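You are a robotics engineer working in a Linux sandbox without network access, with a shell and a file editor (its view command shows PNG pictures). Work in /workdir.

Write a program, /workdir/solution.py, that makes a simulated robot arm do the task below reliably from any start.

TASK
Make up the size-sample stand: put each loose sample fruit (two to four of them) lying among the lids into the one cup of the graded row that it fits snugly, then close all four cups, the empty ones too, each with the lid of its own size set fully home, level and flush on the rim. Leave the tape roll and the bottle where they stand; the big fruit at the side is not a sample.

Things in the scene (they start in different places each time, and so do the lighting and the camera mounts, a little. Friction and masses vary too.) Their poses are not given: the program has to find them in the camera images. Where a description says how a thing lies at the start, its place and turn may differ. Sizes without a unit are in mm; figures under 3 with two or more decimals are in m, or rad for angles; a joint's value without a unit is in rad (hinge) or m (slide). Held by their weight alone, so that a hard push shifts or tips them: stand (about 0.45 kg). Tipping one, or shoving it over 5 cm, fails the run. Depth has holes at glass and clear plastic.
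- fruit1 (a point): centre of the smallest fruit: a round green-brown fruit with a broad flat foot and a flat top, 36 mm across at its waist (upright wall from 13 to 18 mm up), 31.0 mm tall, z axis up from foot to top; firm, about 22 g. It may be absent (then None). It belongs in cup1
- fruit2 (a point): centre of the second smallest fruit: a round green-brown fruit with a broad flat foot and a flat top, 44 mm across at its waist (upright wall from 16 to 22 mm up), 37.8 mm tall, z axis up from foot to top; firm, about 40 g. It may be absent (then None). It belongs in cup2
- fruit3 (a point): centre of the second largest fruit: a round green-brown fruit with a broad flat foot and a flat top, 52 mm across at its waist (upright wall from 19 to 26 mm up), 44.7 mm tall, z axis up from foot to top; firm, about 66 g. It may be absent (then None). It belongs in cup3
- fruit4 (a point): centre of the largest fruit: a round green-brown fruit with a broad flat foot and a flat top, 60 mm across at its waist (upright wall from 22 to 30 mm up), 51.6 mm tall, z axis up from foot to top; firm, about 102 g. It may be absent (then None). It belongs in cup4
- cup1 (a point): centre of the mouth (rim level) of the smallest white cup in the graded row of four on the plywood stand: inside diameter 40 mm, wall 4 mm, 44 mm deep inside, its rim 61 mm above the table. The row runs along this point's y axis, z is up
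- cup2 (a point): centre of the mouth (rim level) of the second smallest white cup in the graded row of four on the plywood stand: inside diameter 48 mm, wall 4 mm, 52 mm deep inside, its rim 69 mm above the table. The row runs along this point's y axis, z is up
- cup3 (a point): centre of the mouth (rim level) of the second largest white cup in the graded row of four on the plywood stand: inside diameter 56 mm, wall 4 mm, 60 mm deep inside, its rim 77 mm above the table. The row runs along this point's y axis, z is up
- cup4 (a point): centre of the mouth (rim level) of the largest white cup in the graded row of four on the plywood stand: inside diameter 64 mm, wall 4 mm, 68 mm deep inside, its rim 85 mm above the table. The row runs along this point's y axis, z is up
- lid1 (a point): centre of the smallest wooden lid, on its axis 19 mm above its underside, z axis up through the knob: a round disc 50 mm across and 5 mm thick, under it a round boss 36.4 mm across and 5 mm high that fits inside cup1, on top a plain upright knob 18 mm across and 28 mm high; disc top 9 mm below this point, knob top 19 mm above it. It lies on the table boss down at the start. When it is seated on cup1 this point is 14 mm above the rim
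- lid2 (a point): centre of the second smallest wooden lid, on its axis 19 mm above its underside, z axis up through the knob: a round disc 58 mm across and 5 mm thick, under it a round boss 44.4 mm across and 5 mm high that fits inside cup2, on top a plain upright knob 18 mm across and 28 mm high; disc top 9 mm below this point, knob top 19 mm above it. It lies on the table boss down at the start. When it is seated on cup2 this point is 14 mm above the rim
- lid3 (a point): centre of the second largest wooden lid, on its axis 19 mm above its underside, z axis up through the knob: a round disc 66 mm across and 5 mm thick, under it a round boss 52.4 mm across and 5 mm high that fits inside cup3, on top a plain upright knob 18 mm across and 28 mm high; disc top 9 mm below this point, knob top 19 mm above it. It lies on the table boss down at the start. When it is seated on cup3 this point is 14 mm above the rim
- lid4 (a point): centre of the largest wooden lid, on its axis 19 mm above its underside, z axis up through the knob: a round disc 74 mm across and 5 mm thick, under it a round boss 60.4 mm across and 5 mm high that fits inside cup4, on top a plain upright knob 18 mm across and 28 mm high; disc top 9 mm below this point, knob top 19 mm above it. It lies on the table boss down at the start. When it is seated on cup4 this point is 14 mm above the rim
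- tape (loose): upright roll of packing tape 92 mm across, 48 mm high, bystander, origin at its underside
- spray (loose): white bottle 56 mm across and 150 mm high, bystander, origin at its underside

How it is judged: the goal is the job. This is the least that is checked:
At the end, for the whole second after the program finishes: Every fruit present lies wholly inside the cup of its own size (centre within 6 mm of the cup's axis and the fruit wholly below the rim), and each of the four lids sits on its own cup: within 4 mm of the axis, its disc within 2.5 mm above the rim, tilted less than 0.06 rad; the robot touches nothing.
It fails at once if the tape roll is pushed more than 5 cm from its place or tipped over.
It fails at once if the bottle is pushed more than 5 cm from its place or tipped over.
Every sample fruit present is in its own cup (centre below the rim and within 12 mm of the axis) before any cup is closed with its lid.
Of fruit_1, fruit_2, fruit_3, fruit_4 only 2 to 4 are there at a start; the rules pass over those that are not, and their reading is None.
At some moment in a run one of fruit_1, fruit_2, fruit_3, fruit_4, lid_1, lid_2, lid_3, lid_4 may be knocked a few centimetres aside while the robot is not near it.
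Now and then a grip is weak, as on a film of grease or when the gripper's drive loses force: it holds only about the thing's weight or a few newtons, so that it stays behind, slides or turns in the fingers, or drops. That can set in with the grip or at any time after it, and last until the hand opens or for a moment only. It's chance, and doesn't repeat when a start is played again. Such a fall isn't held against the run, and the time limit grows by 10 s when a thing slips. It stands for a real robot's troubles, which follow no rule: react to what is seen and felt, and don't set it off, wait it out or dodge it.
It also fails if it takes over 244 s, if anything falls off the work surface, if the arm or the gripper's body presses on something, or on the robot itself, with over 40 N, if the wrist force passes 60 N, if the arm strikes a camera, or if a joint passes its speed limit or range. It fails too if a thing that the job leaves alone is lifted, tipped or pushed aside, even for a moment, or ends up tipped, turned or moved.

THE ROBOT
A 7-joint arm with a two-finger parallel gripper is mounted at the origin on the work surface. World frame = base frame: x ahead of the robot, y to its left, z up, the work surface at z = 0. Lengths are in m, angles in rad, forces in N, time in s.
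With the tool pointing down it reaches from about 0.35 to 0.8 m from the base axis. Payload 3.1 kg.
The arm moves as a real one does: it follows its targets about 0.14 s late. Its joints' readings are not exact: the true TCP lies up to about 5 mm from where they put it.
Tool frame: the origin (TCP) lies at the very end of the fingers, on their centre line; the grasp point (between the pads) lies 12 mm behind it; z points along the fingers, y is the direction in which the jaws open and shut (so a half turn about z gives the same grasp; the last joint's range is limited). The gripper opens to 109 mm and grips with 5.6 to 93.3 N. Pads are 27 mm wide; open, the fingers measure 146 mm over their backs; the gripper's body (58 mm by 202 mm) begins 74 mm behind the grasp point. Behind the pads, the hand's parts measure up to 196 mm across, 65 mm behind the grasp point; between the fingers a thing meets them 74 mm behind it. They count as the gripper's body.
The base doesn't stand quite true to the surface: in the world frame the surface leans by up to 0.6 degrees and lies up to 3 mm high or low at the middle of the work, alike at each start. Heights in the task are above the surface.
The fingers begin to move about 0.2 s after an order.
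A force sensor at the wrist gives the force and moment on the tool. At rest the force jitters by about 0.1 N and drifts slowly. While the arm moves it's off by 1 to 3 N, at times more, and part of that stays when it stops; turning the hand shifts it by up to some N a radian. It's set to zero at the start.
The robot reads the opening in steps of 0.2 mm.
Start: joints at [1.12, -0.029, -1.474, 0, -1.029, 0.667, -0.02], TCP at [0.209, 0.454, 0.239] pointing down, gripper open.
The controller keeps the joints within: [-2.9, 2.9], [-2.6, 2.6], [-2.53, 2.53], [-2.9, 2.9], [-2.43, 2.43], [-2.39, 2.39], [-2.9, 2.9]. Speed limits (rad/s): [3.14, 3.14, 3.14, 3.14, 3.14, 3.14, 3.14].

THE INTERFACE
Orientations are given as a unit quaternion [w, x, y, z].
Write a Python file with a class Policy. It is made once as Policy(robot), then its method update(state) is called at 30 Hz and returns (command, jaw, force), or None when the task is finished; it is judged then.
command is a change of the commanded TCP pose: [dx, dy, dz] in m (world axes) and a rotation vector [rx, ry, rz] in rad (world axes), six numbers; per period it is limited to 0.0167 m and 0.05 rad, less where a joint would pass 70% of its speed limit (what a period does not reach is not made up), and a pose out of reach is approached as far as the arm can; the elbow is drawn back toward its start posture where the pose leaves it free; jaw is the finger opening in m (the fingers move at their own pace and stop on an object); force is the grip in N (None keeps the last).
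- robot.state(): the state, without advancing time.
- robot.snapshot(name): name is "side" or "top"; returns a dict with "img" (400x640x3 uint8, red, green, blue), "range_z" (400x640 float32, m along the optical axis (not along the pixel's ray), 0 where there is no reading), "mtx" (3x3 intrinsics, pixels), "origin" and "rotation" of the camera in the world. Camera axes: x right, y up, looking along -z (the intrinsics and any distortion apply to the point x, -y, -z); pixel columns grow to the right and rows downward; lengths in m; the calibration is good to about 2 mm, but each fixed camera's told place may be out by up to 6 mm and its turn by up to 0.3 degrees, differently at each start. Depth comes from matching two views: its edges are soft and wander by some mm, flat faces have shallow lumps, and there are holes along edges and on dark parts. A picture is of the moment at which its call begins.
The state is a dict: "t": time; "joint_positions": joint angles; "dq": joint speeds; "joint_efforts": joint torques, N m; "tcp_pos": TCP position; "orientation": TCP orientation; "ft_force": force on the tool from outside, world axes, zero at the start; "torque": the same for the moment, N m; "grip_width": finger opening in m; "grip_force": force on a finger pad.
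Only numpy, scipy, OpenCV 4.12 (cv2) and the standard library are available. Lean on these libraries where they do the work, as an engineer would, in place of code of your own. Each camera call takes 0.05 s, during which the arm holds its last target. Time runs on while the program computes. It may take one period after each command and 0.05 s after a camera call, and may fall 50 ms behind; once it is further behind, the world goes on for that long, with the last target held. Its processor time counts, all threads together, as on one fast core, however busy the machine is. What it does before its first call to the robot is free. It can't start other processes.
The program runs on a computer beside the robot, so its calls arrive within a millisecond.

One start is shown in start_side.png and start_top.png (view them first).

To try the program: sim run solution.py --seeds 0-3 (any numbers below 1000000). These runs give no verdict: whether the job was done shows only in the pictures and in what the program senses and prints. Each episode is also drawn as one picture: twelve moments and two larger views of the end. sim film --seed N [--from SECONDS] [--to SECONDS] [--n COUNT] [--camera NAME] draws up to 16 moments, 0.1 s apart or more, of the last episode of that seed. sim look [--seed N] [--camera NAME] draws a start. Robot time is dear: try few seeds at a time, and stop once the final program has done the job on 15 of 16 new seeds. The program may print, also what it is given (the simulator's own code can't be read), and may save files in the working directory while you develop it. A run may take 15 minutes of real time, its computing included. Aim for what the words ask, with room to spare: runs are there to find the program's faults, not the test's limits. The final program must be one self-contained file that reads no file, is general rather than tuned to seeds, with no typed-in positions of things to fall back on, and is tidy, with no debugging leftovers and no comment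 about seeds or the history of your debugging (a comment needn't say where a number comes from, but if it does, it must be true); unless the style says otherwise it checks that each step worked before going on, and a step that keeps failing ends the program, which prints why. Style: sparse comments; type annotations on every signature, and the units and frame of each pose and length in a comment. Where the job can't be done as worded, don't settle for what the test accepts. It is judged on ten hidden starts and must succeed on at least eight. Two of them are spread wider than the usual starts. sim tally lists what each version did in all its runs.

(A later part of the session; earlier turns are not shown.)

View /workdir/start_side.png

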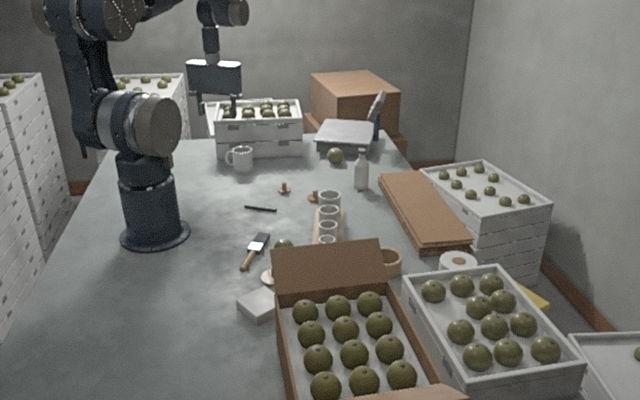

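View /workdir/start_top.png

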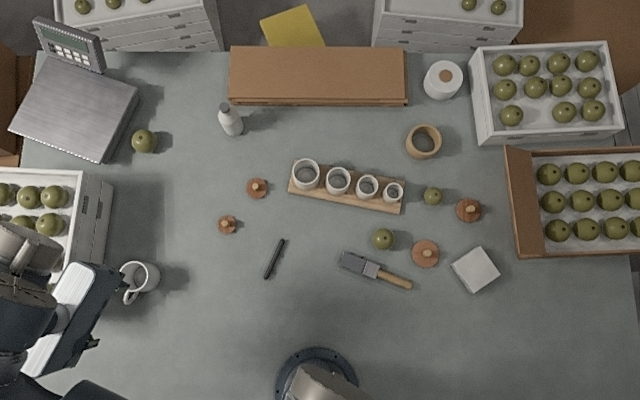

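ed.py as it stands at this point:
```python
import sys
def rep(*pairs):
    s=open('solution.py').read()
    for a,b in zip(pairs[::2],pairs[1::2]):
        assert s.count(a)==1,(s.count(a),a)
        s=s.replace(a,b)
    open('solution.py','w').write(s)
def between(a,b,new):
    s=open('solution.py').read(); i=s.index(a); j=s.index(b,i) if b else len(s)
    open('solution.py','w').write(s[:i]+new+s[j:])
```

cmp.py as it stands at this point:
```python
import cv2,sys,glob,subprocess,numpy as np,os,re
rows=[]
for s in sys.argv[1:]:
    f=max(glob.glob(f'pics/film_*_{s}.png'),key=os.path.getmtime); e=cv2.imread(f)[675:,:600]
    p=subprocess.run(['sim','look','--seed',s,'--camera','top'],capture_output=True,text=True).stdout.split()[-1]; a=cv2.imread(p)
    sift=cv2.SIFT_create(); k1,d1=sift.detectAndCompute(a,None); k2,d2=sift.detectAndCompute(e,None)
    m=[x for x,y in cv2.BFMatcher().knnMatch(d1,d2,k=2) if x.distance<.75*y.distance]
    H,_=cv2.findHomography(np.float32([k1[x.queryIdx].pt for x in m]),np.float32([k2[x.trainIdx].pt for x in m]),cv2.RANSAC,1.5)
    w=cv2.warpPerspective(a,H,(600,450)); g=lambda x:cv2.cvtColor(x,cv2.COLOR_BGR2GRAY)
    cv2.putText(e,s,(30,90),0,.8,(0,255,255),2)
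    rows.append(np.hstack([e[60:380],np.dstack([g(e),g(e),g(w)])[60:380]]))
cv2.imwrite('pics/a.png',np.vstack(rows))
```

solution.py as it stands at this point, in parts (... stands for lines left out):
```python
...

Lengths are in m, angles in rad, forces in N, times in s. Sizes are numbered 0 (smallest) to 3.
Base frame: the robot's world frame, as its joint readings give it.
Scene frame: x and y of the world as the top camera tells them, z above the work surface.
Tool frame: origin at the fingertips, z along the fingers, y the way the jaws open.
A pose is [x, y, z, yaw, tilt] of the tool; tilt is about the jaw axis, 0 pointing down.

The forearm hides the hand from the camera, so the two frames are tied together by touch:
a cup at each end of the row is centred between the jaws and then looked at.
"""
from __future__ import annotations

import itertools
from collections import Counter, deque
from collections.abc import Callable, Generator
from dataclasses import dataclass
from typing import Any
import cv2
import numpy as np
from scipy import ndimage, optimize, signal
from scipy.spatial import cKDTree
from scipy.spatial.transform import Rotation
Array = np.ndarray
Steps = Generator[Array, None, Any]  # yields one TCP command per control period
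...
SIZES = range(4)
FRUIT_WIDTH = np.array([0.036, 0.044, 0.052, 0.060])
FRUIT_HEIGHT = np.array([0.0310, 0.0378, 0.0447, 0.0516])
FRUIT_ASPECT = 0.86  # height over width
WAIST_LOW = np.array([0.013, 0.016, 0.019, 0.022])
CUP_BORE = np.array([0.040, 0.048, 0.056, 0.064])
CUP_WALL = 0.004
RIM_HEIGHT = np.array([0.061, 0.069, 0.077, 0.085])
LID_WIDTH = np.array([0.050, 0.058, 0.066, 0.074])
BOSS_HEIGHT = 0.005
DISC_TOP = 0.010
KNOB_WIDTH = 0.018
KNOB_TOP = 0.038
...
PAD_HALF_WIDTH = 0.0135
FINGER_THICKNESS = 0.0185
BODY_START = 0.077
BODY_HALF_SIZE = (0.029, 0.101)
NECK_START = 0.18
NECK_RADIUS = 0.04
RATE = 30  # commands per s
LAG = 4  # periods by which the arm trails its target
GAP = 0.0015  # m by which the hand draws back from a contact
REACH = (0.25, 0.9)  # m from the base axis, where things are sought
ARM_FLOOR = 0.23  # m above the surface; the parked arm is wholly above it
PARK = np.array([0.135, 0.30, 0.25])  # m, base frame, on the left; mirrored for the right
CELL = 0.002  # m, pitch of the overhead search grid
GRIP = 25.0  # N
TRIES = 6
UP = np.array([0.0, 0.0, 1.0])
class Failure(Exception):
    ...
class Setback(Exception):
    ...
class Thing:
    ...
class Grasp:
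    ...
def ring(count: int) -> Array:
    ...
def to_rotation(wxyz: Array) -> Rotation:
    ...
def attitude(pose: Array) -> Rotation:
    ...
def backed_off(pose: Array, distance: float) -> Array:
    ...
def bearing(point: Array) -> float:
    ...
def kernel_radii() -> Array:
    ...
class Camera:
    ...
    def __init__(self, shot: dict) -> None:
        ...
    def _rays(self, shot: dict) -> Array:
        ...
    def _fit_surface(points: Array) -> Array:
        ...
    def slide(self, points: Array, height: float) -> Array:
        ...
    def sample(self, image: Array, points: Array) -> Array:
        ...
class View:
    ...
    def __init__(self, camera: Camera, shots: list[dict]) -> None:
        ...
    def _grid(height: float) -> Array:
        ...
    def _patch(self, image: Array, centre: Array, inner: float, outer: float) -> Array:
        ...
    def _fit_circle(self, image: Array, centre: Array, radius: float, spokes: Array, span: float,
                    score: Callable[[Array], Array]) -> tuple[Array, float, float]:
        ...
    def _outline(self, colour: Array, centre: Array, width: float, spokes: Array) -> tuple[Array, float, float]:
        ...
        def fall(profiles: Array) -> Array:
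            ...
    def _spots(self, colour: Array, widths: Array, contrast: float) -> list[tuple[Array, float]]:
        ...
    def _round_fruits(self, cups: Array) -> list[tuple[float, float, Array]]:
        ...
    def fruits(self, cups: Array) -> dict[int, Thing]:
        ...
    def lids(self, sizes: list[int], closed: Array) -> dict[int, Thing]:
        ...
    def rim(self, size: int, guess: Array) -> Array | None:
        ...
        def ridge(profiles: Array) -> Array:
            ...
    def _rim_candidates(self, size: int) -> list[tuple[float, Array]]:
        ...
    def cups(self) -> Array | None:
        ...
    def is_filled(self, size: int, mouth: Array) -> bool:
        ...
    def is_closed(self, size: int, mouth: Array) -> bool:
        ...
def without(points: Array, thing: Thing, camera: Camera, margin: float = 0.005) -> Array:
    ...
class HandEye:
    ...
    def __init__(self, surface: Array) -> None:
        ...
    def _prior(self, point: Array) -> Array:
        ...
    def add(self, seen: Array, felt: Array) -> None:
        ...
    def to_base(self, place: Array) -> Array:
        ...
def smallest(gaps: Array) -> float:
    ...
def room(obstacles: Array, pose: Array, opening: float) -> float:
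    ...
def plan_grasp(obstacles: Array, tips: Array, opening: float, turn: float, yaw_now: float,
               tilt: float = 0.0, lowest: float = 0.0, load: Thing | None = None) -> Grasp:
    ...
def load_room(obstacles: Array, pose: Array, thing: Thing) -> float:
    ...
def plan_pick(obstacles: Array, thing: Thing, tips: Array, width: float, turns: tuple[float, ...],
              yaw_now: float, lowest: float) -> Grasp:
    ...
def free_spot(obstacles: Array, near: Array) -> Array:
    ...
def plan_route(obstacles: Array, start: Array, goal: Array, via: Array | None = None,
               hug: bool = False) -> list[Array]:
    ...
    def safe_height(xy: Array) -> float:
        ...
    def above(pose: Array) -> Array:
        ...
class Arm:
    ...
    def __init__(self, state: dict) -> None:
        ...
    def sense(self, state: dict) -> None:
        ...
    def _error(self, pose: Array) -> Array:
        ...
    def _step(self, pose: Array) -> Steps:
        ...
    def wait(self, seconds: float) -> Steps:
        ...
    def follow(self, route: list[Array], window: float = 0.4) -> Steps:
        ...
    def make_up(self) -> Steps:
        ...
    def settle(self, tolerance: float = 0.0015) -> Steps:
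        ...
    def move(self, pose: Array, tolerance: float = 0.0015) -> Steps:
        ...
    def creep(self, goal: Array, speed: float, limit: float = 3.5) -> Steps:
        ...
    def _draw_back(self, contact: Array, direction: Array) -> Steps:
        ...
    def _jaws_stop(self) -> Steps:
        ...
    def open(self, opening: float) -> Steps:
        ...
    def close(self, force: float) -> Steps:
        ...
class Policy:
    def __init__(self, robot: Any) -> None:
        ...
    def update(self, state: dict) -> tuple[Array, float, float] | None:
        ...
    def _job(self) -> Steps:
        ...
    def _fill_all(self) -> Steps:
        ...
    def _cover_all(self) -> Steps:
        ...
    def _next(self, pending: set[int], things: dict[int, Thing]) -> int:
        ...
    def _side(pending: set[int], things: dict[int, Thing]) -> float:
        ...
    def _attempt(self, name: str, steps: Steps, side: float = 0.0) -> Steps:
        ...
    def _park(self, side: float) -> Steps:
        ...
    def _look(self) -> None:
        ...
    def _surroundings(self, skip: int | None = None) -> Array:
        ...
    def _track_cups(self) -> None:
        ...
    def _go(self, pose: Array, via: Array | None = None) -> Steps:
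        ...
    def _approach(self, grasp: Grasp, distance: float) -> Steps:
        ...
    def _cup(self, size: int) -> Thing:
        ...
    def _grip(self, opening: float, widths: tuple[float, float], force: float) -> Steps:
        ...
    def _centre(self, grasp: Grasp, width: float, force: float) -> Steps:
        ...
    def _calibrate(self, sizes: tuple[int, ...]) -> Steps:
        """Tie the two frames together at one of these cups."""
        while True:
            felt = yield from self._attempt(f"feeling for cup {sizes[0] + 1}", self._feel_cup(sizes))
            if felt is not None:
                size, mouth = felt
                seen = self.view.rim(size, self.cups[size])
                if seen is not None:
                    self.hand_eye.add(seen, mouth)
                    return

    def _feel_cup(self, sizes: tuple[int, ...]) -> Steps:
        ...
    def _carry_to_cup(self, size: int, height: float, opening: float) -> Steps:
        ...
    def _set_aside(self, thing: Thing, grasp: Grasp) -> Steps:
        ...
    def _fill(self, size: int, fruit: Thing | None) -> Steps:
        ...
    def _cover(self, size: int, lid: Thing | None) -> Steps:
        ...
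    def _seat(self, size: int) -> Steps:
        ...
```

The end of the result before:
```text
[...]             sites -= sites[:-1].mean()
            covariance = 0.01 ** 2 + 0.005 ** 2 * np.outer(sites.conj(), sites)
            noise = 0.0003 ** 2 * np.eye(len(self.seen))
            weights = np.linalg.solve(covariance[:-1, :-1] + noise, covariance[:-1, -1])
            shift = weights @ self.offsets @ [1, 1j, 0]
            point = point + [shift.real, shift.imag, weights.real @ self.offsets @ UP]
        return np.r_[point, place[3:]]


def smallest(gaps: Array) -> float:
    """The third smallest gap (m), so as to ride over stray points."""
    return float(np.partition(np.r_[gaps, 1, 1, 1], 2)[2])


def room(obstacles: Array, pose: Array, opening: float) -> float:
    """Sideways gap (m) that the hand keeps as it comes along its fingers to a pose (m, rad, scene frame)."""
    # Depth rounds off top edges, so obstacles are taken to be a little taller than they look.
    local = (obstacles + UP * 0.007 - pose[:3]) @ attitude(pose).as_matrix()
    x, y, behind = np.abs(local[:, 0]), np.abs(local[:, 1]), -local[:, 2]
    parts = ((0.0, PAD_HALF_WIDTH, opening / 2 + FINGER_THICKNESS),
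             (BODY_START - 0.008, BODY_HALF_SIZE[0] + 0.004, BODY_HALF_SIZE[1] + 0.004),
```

```bash
cd /workdir; python3 - <<'E'
from ed import *
rep("so the two frames are tied together by touch:","so scene and base frame are tied together by touch:","Tie the two frames together","Tie the scene frame to the base frame")
E
sim run solution.py --seeds 200-203 | grep -v drawn; python3 cmp.py 200 201 202 203
```

View /workdir/pics/a.png

```text
seed 200: ran (129.01 s, 2.19 s of it while the program computed)
  peaks (forces smoothed over 0.04 s; joint_speed as a share of its limit): {'wrist_N': 11.19, 'joint_speed': 0.57}
  printed:
    At 31 s, placing fruit 2: it slipped out of the fingers.
    Fruits [2, 4] are in their cups.
    Lid 4 stands -0.0 mm above its rim.
    Lid 1 stands 0.2 mm above its rim.
    Lid 2 stands 0.2 mm above its rim.
    Lid 3 stands 0.1 mm above its rim.
    Done after 128 s.
seed 201: ran (152.5 s, 2.68 s of it while the program computed)
  peaks (forces smoothed over 0.04 s; joint_speed as a share of its limit): {'wrist_N': 9.22, 'joint_speed': 0.57}
  printed:
    At 32 s, placing fruit 3: it slipped out of the fingers.
    Fruits [1, 2, 3, 4] are in their cups.
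    Lid 2 stands 0.3 mm above its rim.
    Lid 1 stands 0.2 mm above its rim.
    Lid 4 stands 0.2 mm above its rim.
    Lid 3 stands 0.2 mm above its rim.
    Done after 151 s.
seed 202: ran (149.03 s, 2.37 s of it while the program computed)
  peaks (forces smoothed over 0.04 s; joint_speed as a share of its limit): {'wrist_N': 11.09, 'joint_speed': 0.57}
  printed:
    Fruits [1, 2, 4] are in their cups.
    At 82 s, seating lid 1: it slipped out of the fingers.
    Lid 1 stands 0.1 mm above its rim.
    Lid 2 stands 0.3 mm above its rim.
    Lid 3 stands 0.2 mm above its rim.
    Lid 4 stands 0.2 mm above its rim.
    Done after 148 s.
seed 203: ran (124.65 s, 1.93 s of it while the program computed)
  peaks (forces smoothed over 0.04 s; joint_speed as a share of its limit): {'wrist_N': 11.52, 'joint_speed': 0.58}
  printed:
    Fruits [1, 2] are in their cups.
    Lid 4 stands 4.5 mm above its rim.
    Lid 4 stands 4.0 mm above its rim.
    Lid 4 stands 4.6 mm above its rim.
    Lid 4 stands 4.8 mm above its rim.
    Lid 4 stands 0.1 mm above its rim.
    Lid 3 stands 0.2 mm above its rim.
    Lid 1 stands 0.2 mm above its rim.
    Lid 2 stands 0.2 mm above its rim.
    Done after 123 s.
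4 run
```

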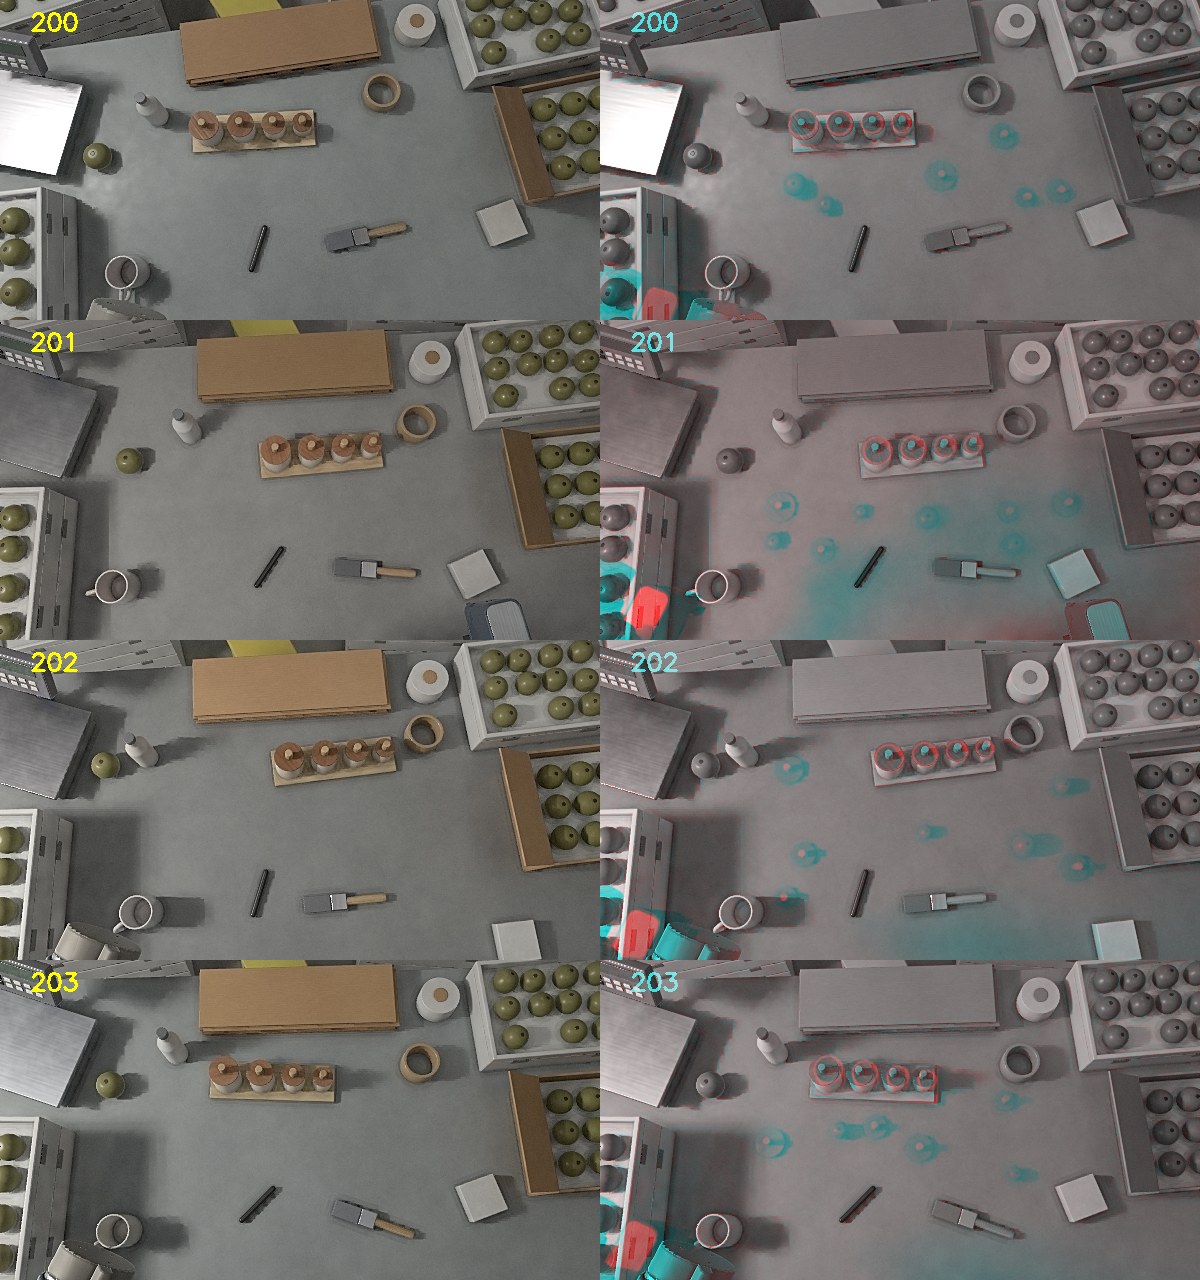

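```bash
cd /workdir; sim run solution.py --seeds 204-209 | grep -v drawn; python3 cmp.py 204 205 206 207 208 209
```

View /workdir/pics/a.png

```text
seed 204: ran (136.57 s, 2.36 s of it while the program computed)
  peaks (forces smoothed over 0.04 s; joint_speed as a share of its limit): {'wrist_N': 11.31, 'joint_speed': 0.57}
  printed:
    Fruits [2, 3] are in their cups.
    Lid 4 stands 0.3 mm above its rim.
    Lid 3 stands 0.3 mm above its rim.
    Lid 2 stands 0.3 mm above its rim.
    Lid 1 stands 0.1 mm above its rim.
    Done after 135 s.
seed 205: ran (139.37 s, 3.08 s of it while the program computed)
  peaks (forces smoothed over 0.04 s; joint_speed as a share of its limit): {'wrist_N': 9.57, 'joint_speed': 0.58}
  printed:
    Fruits [1, 3] are in their cups.
    At 55 s, seating lid 2: it slipped out of the fingers.
    Lid 2 stands 0.3 mm above its rim.
    Lid 1 stands 0.2 mm above its rim.
    Lid 4 stands 0.2 mm above its rim.
    Lid 3 stands 0.2 mm above its rim.
    Done after 138 s.
seed 206: ran (150.18 s, 2.35 s of it while the program computed)
  peaks (forces smoothed over 0.04 s; joint_speed as a share of its limit): {'wrist_N': 13.28, 'joint_speed': 0.57}
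  printed:
    Fruits [1, 2, 3, 4] are in their cups.
    Lid 4 stands 0.2 mm above its rim.
    Lid 3 stands 0.3 mm above its rim.
    Lid 2 stands 0.3 mm above its rim.
    Lid 1 stands 0.2 mm above its rim.
    Done after 149 s.
seed 207: ran (121.72 s, 2.02 s of it while the program computed)
  peaks (forces smoothed over 0.04 s; joint_speed as a share of its limit): {'wrist_N': 12.4, 'joint_speed': 0.57}
  printed:
    At 32 s, placing fruit 4: it slipped out of the fingers.
    Fruits [1, 4] are in their cups.
    Lid 3 stands 0.2 mm above its rim.
    Lid 2 stands 0.2 mm above its rim.
    Lid 4 stands 0.0 mm above its rim.
    Lid 1 stands 0.2 mm above its rim.
    Done after 120 s.
seed 208: ran (144.12 s, 2.23 s of it while the program computed)
  peaks (forces smoothed over 0.04 s; joint_speed as a share of its limit): {'wrist_N': 10.23, 'joint_speed': 0.56}
  printed:
    At 51 s, placing fruit 3: it slipped out of the fingers.
    Fruits [1, 2, 3] are in their cups.
    Lid 1 stands 0.2 mm above its rim.
    Lid 3 stands 0.2 mm above its rim.
    Lid 2 stands 0.3 mm above its rim.
    Lid 4 stands 0.2 mm above its rim.
    Done after 143 s.
seed 209: ran (146.81 s, 2.27 s of it while the program computed)
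  peaks (forces smoothed over 0.04 s; joint_speed as a share of its limit): {'wrist_N': 11.98, 'joint_speed': 0.58}
  printed:
    Fruits [1, 2, 3, 4] are in their cups.
    Lid 3 stands 0.1 mm above its rim.
    Lid 4 stands 0.1 mm above its rim.
    Lid 1 stands 0.1 mm above its rim.
    Lid 2 stands 0.2 mm above its rim.
    Done after 146 s.
6 run
```

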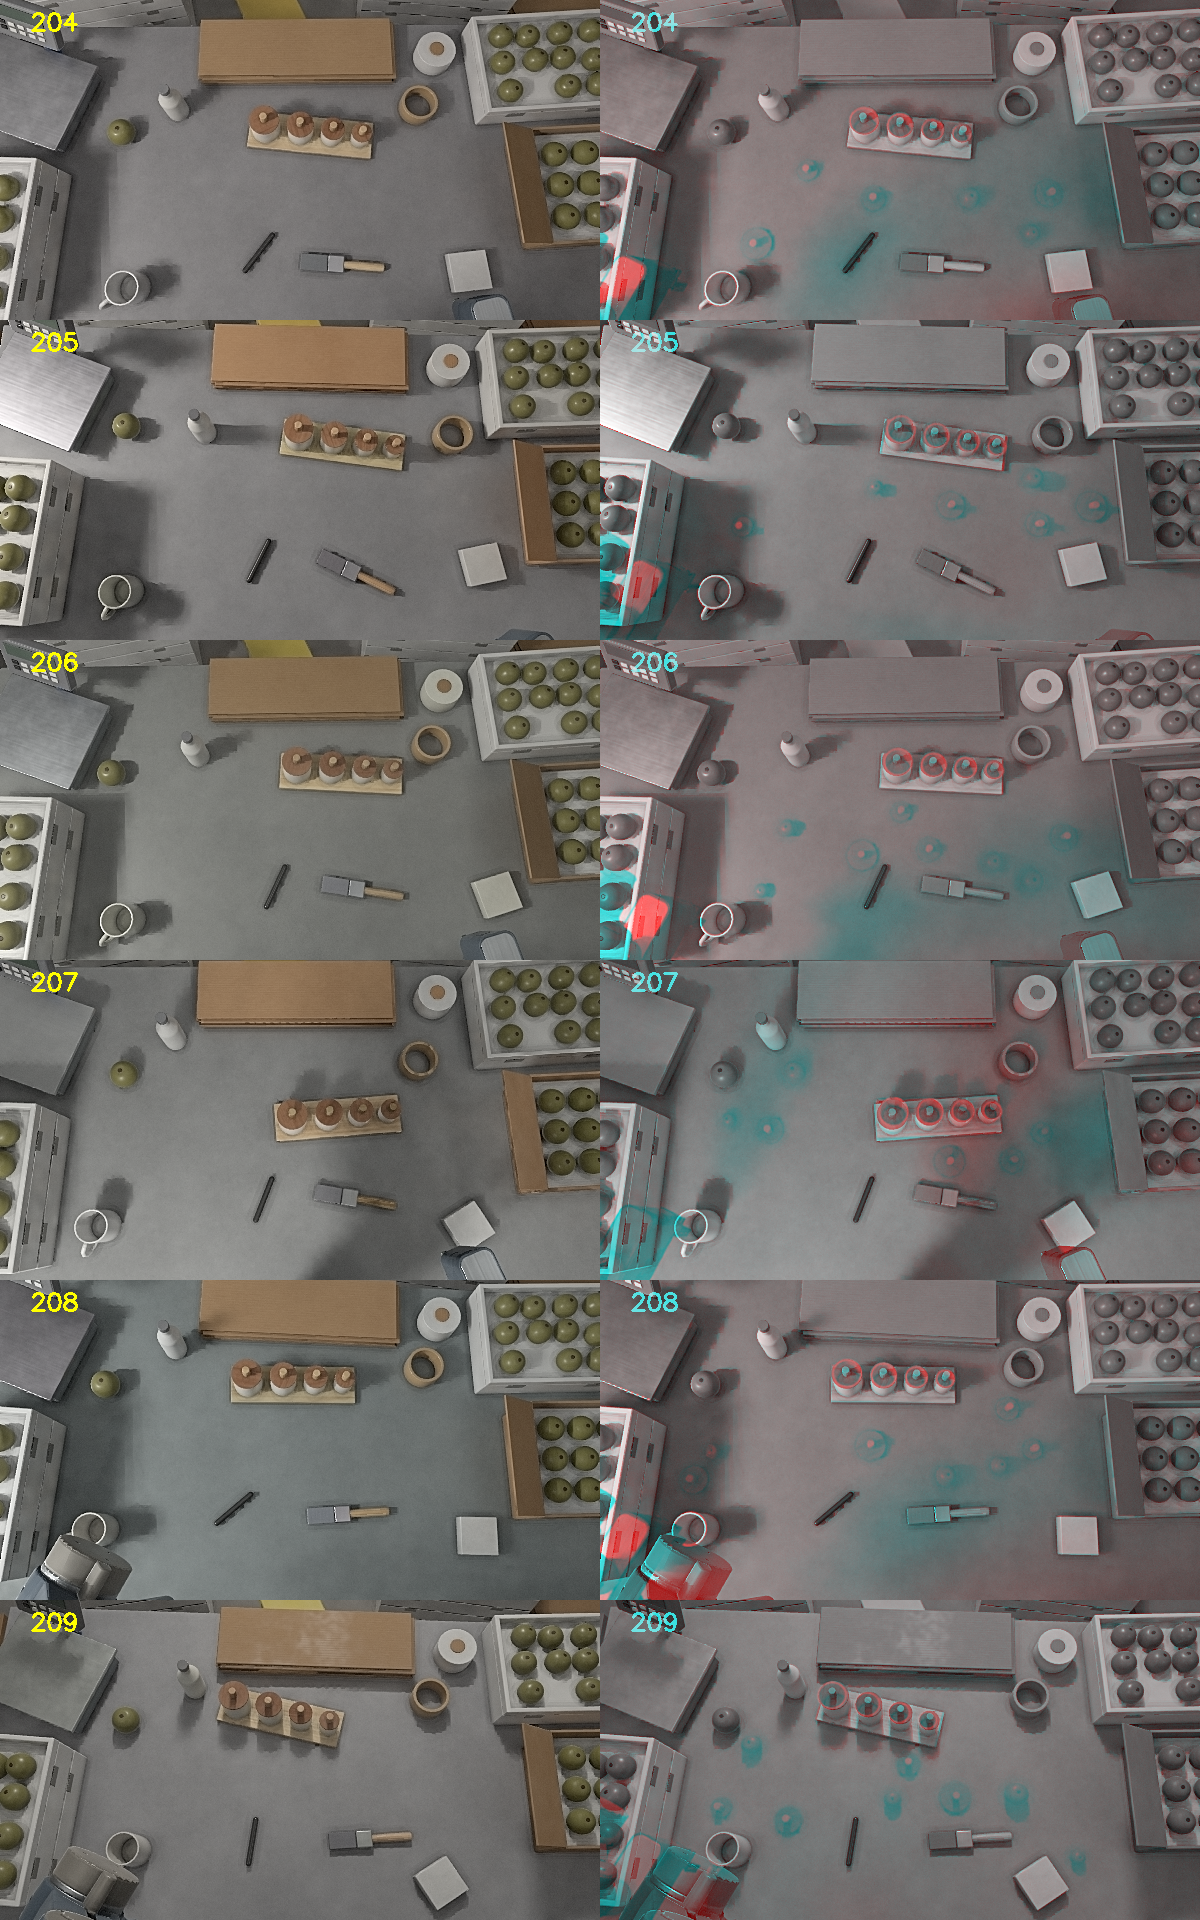

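```bash
cd /workdir; sim run solution.py --seeds 210-215 | grep -v drawn; python3 cmp.py 210 211 212 213 214 215; sim tally
```

View /workdir/pics/a.png

```text
seed 210: ran (141.45 s, 2.87 s of it while the program computed)
  peaks (forces smoothed over 0.04 s; joint_speed as a share of its limit): {'wrist_N': 9.73, 'joint_speed': 0.58}
  printed:
    Fruits [2, 4] are in their cups.
    At 58 s, seating lid 2: it slipped out of the fingers.
    Lid 2 stands 0.1 mm above its rim.
    Lid 4 stands 0.0 mm above its rim.
    Lid 1 stands 0.1 mm above its rim.
    Lid 3 stands 0.1 mm above its rim.
    Done after 140 s.
seed 211: ran (118.18 s, 1.62 s of it while the program computed)
  peaks (forces smoothed over 0.04 s; joint_speed as a share of its limit): {'wrist_N': 13.65, 'joint_speed': 0.58}
  printed:
    Fruits [1, 3, 4] are in their cups.
    Lid 1 stands 0.2 mm above its rim.
    Lid 4 stands -0.0 mm above its rim.
    Lid 2 stands 0.2 mm above its rim.
    Lid 3 stands 0.2 mm above its rim.
    Done after 117 s.
seed 212: ran (131.52 s, 1.77 s of it while the program computed)
  peaks (forces smoothed over 0.04 s; joint_speed as a share of its limit): {'wrist_N': 10.0, 'joint_speed': 0.58}
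  printed:
    Fruits [1, 2, 3] are in their cups.
    Lid 3 stands 0.3 mm above its rim.
    Lid 4 stands 0.2 mm above its rim.
    Lid 1 stands 0.1 mm above its rim.
    Lid 2 stands 0.3 mm above its rim.
    Done after 130 s.
seed 213: ran (148.92 s, 2.19 s of it while the program computed)
  peaks (forces smoothed over 0.04 s; joint_speed as a share of its limit): {'wrist_N': 10.27, 'joint_speed': 0.57}
  printed:
    Fruits [1, 2, 3, 4] are in their cups.
    Lid 1 stands 0.2 mm above its rim.
    Lid 4 stands 0.1 mm above its rim.
    Lid 3 stands 0.2 mm above its rim.
    Lid 2 stands 0.3 mm above its rim.
    Done after 148 s.
seed 214: ran (129.82 s, 1.54 s of it while the program computed)
  peaks (forces smoothed over 0.04 s; joint_speed as a share of its limit): {'wrist_N': 10.49, 'joint_speed': 0.57}
  printed:
    At 51 s, placing fruit 4: it slipped out of the fingers.
    Fruits [1, 3, 4] are in their cups.
    Lid 4 stands 0.2 mm above its rim.
    Lid 1 stands 0.2 mm above its rim.
    Lid 2 stands 0.2 mm above its rim.
    Lid 3 stands 0.2 mm above its rim.
    Done after 129 s.
seed 215: ran (149.77 s, 1.68 s of it while the program computed)
  peaks (forces smoothed over 0.04 s; joint_speed as a share of its limit): {'wrist_N': 10.87, 'joint_speed': 0.58}
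  printed:
    Fruits [1, 2, 3, 4] are in their cups.
    Lid 2 stands 0.3 mm above its rim.
    Lid 1 stands 0.2 mm above its rim.
    Lid 4 stands 0.1 mm above its rim.
    Lid 3 stands 0.2 mm above its rim.
    Done after 148 s.
6 run
versions 1-2: 9 runs
version 3, probe.py: 56 runs, on seeds 8-63; peak wrist force 1 N, highest fall 0 mm, largest shift of a thing to be left alone 0 mm
version 4, solution.py: 1 runs, on seeds 0; peak wrist force 17 N, highest fall 0 mm, largest shift of a thing to be left alone 0 mm
version 5, dbg.py: 1 runs, on seeds 0; peak wrist force 14 N, highest fall 0 mm, largest shift of a thing to be left alone 0 mm
version 6, probe3.py: 1 runs, on seeds 0; peak wrist force 22 N, highest fall 0 mm, largest shift of a thing to be left alone 0 mm
version 7, dbg.py: 1 runs, on seeds 0; peak wrist force 12 N, highest fall 25 mm, largest shift of a thing to be left alone 0 mm
version 8, dbg.py: 2 runs, on seeds 5,8; peak wrist force 14 N, highest fall 31 mm, largest shift of a thing to be left alone 0 mm
version 9, dbg.py: 1 runs, on seeds 21; peak wrist force 12 N, highest fall 90 mm, largest shift of a thing to be left alone 0 mm
version 10, dbg.py: 3 runs, on seeds 1,14-15; peak wrist force 12 N, highest fall 38 mm, largest shift of a thing to be left alone 0 mm
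version 11, solution.py: 4 runs, on seeds 100-103; peak wrist force 12 N, highest fall 30 mm, largest shift of a thing to be left alone 20 mm
version 12, dbg.py: 1 runs, on seeds 103; peak wrist force 11 N, highest fall 0 mm, largest shift of a thing to be left alone 0 mm
version 13, solution.py: 3 runs, on seeds 29,59,103; peak wrist force 15 N, highest fall 38 mm, largest shift of a thing to be left alone 0 mm
version 14, solution.py as it stands: 16 runs, on seeds 200-215; peak wrist force 14 N, highest fall 38 mm, largest shift of a thing to be left alone 0 mm
```

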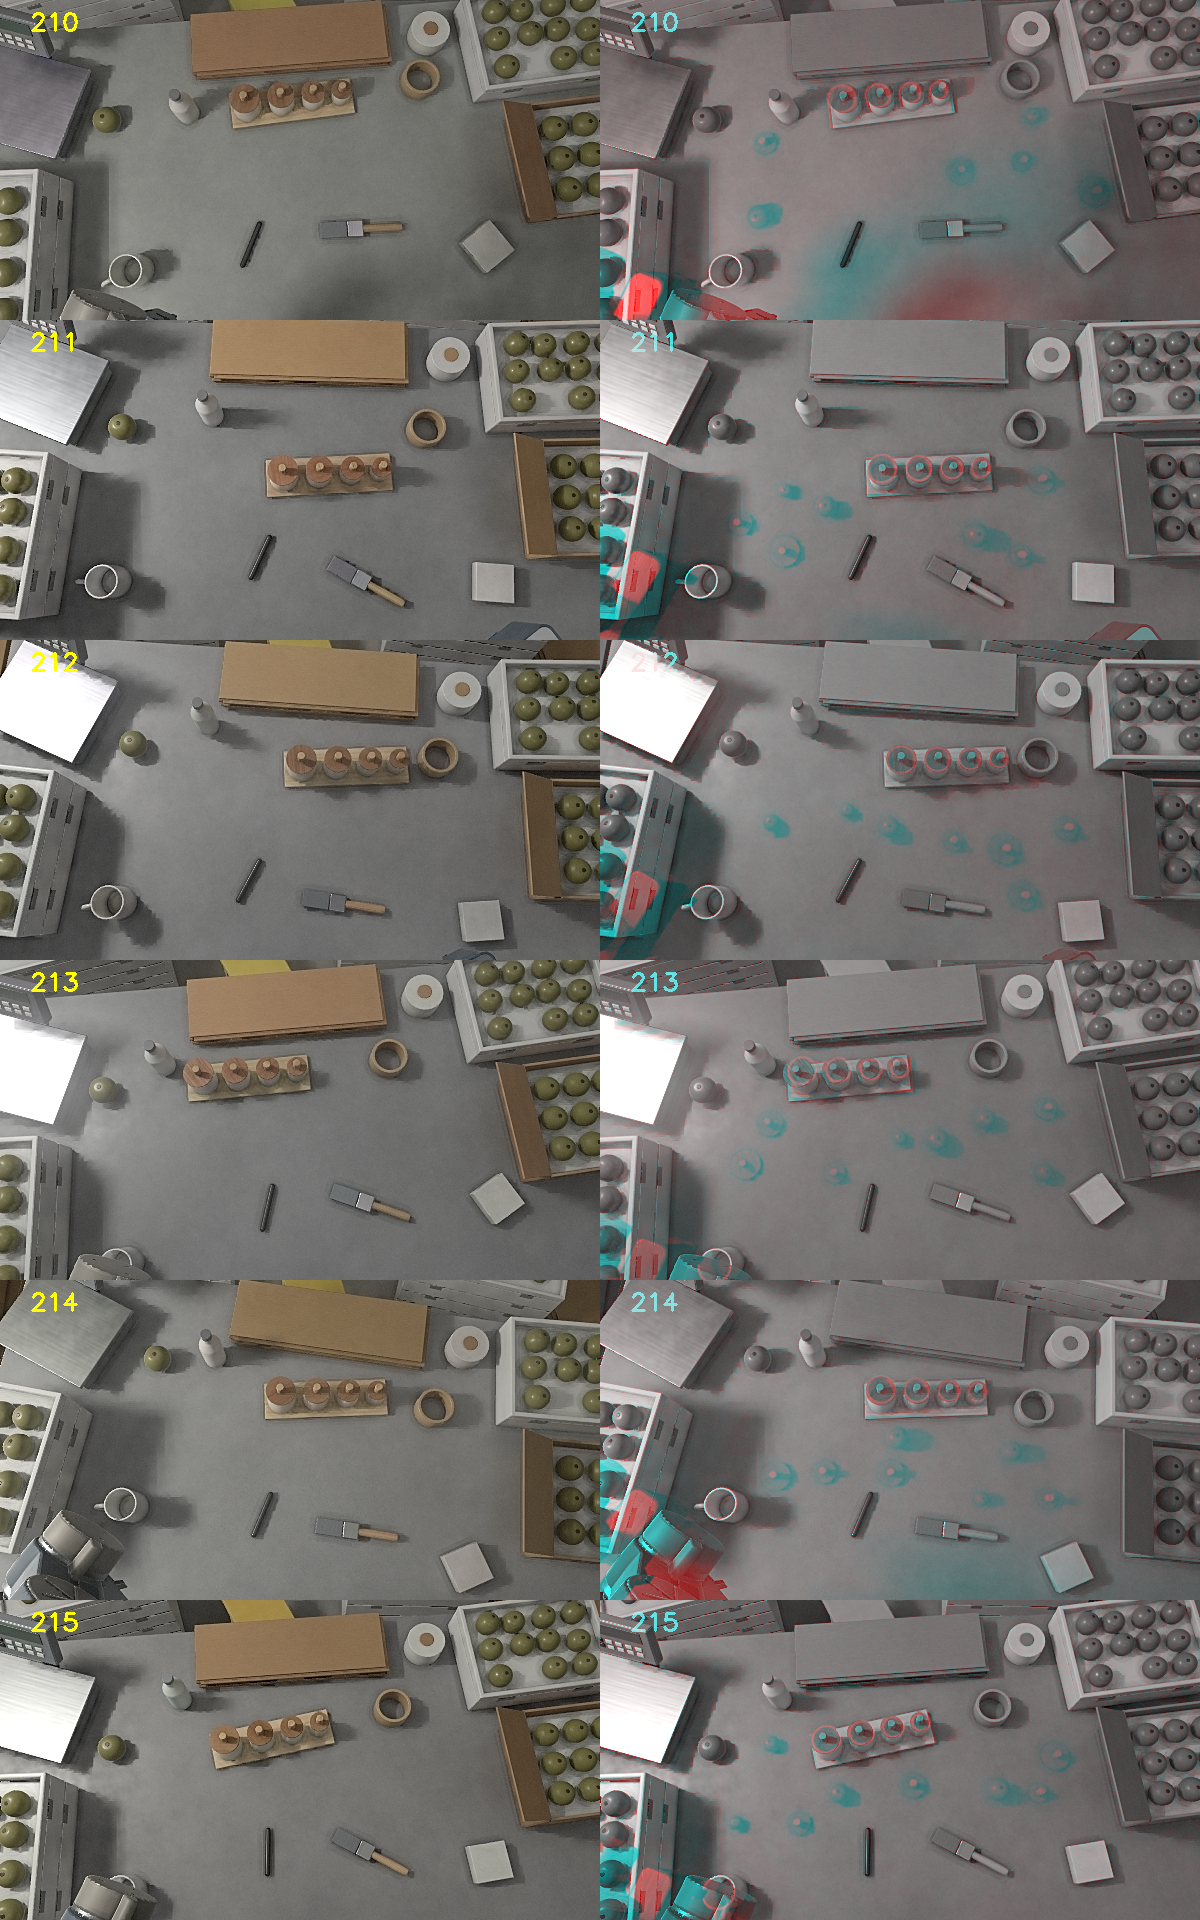

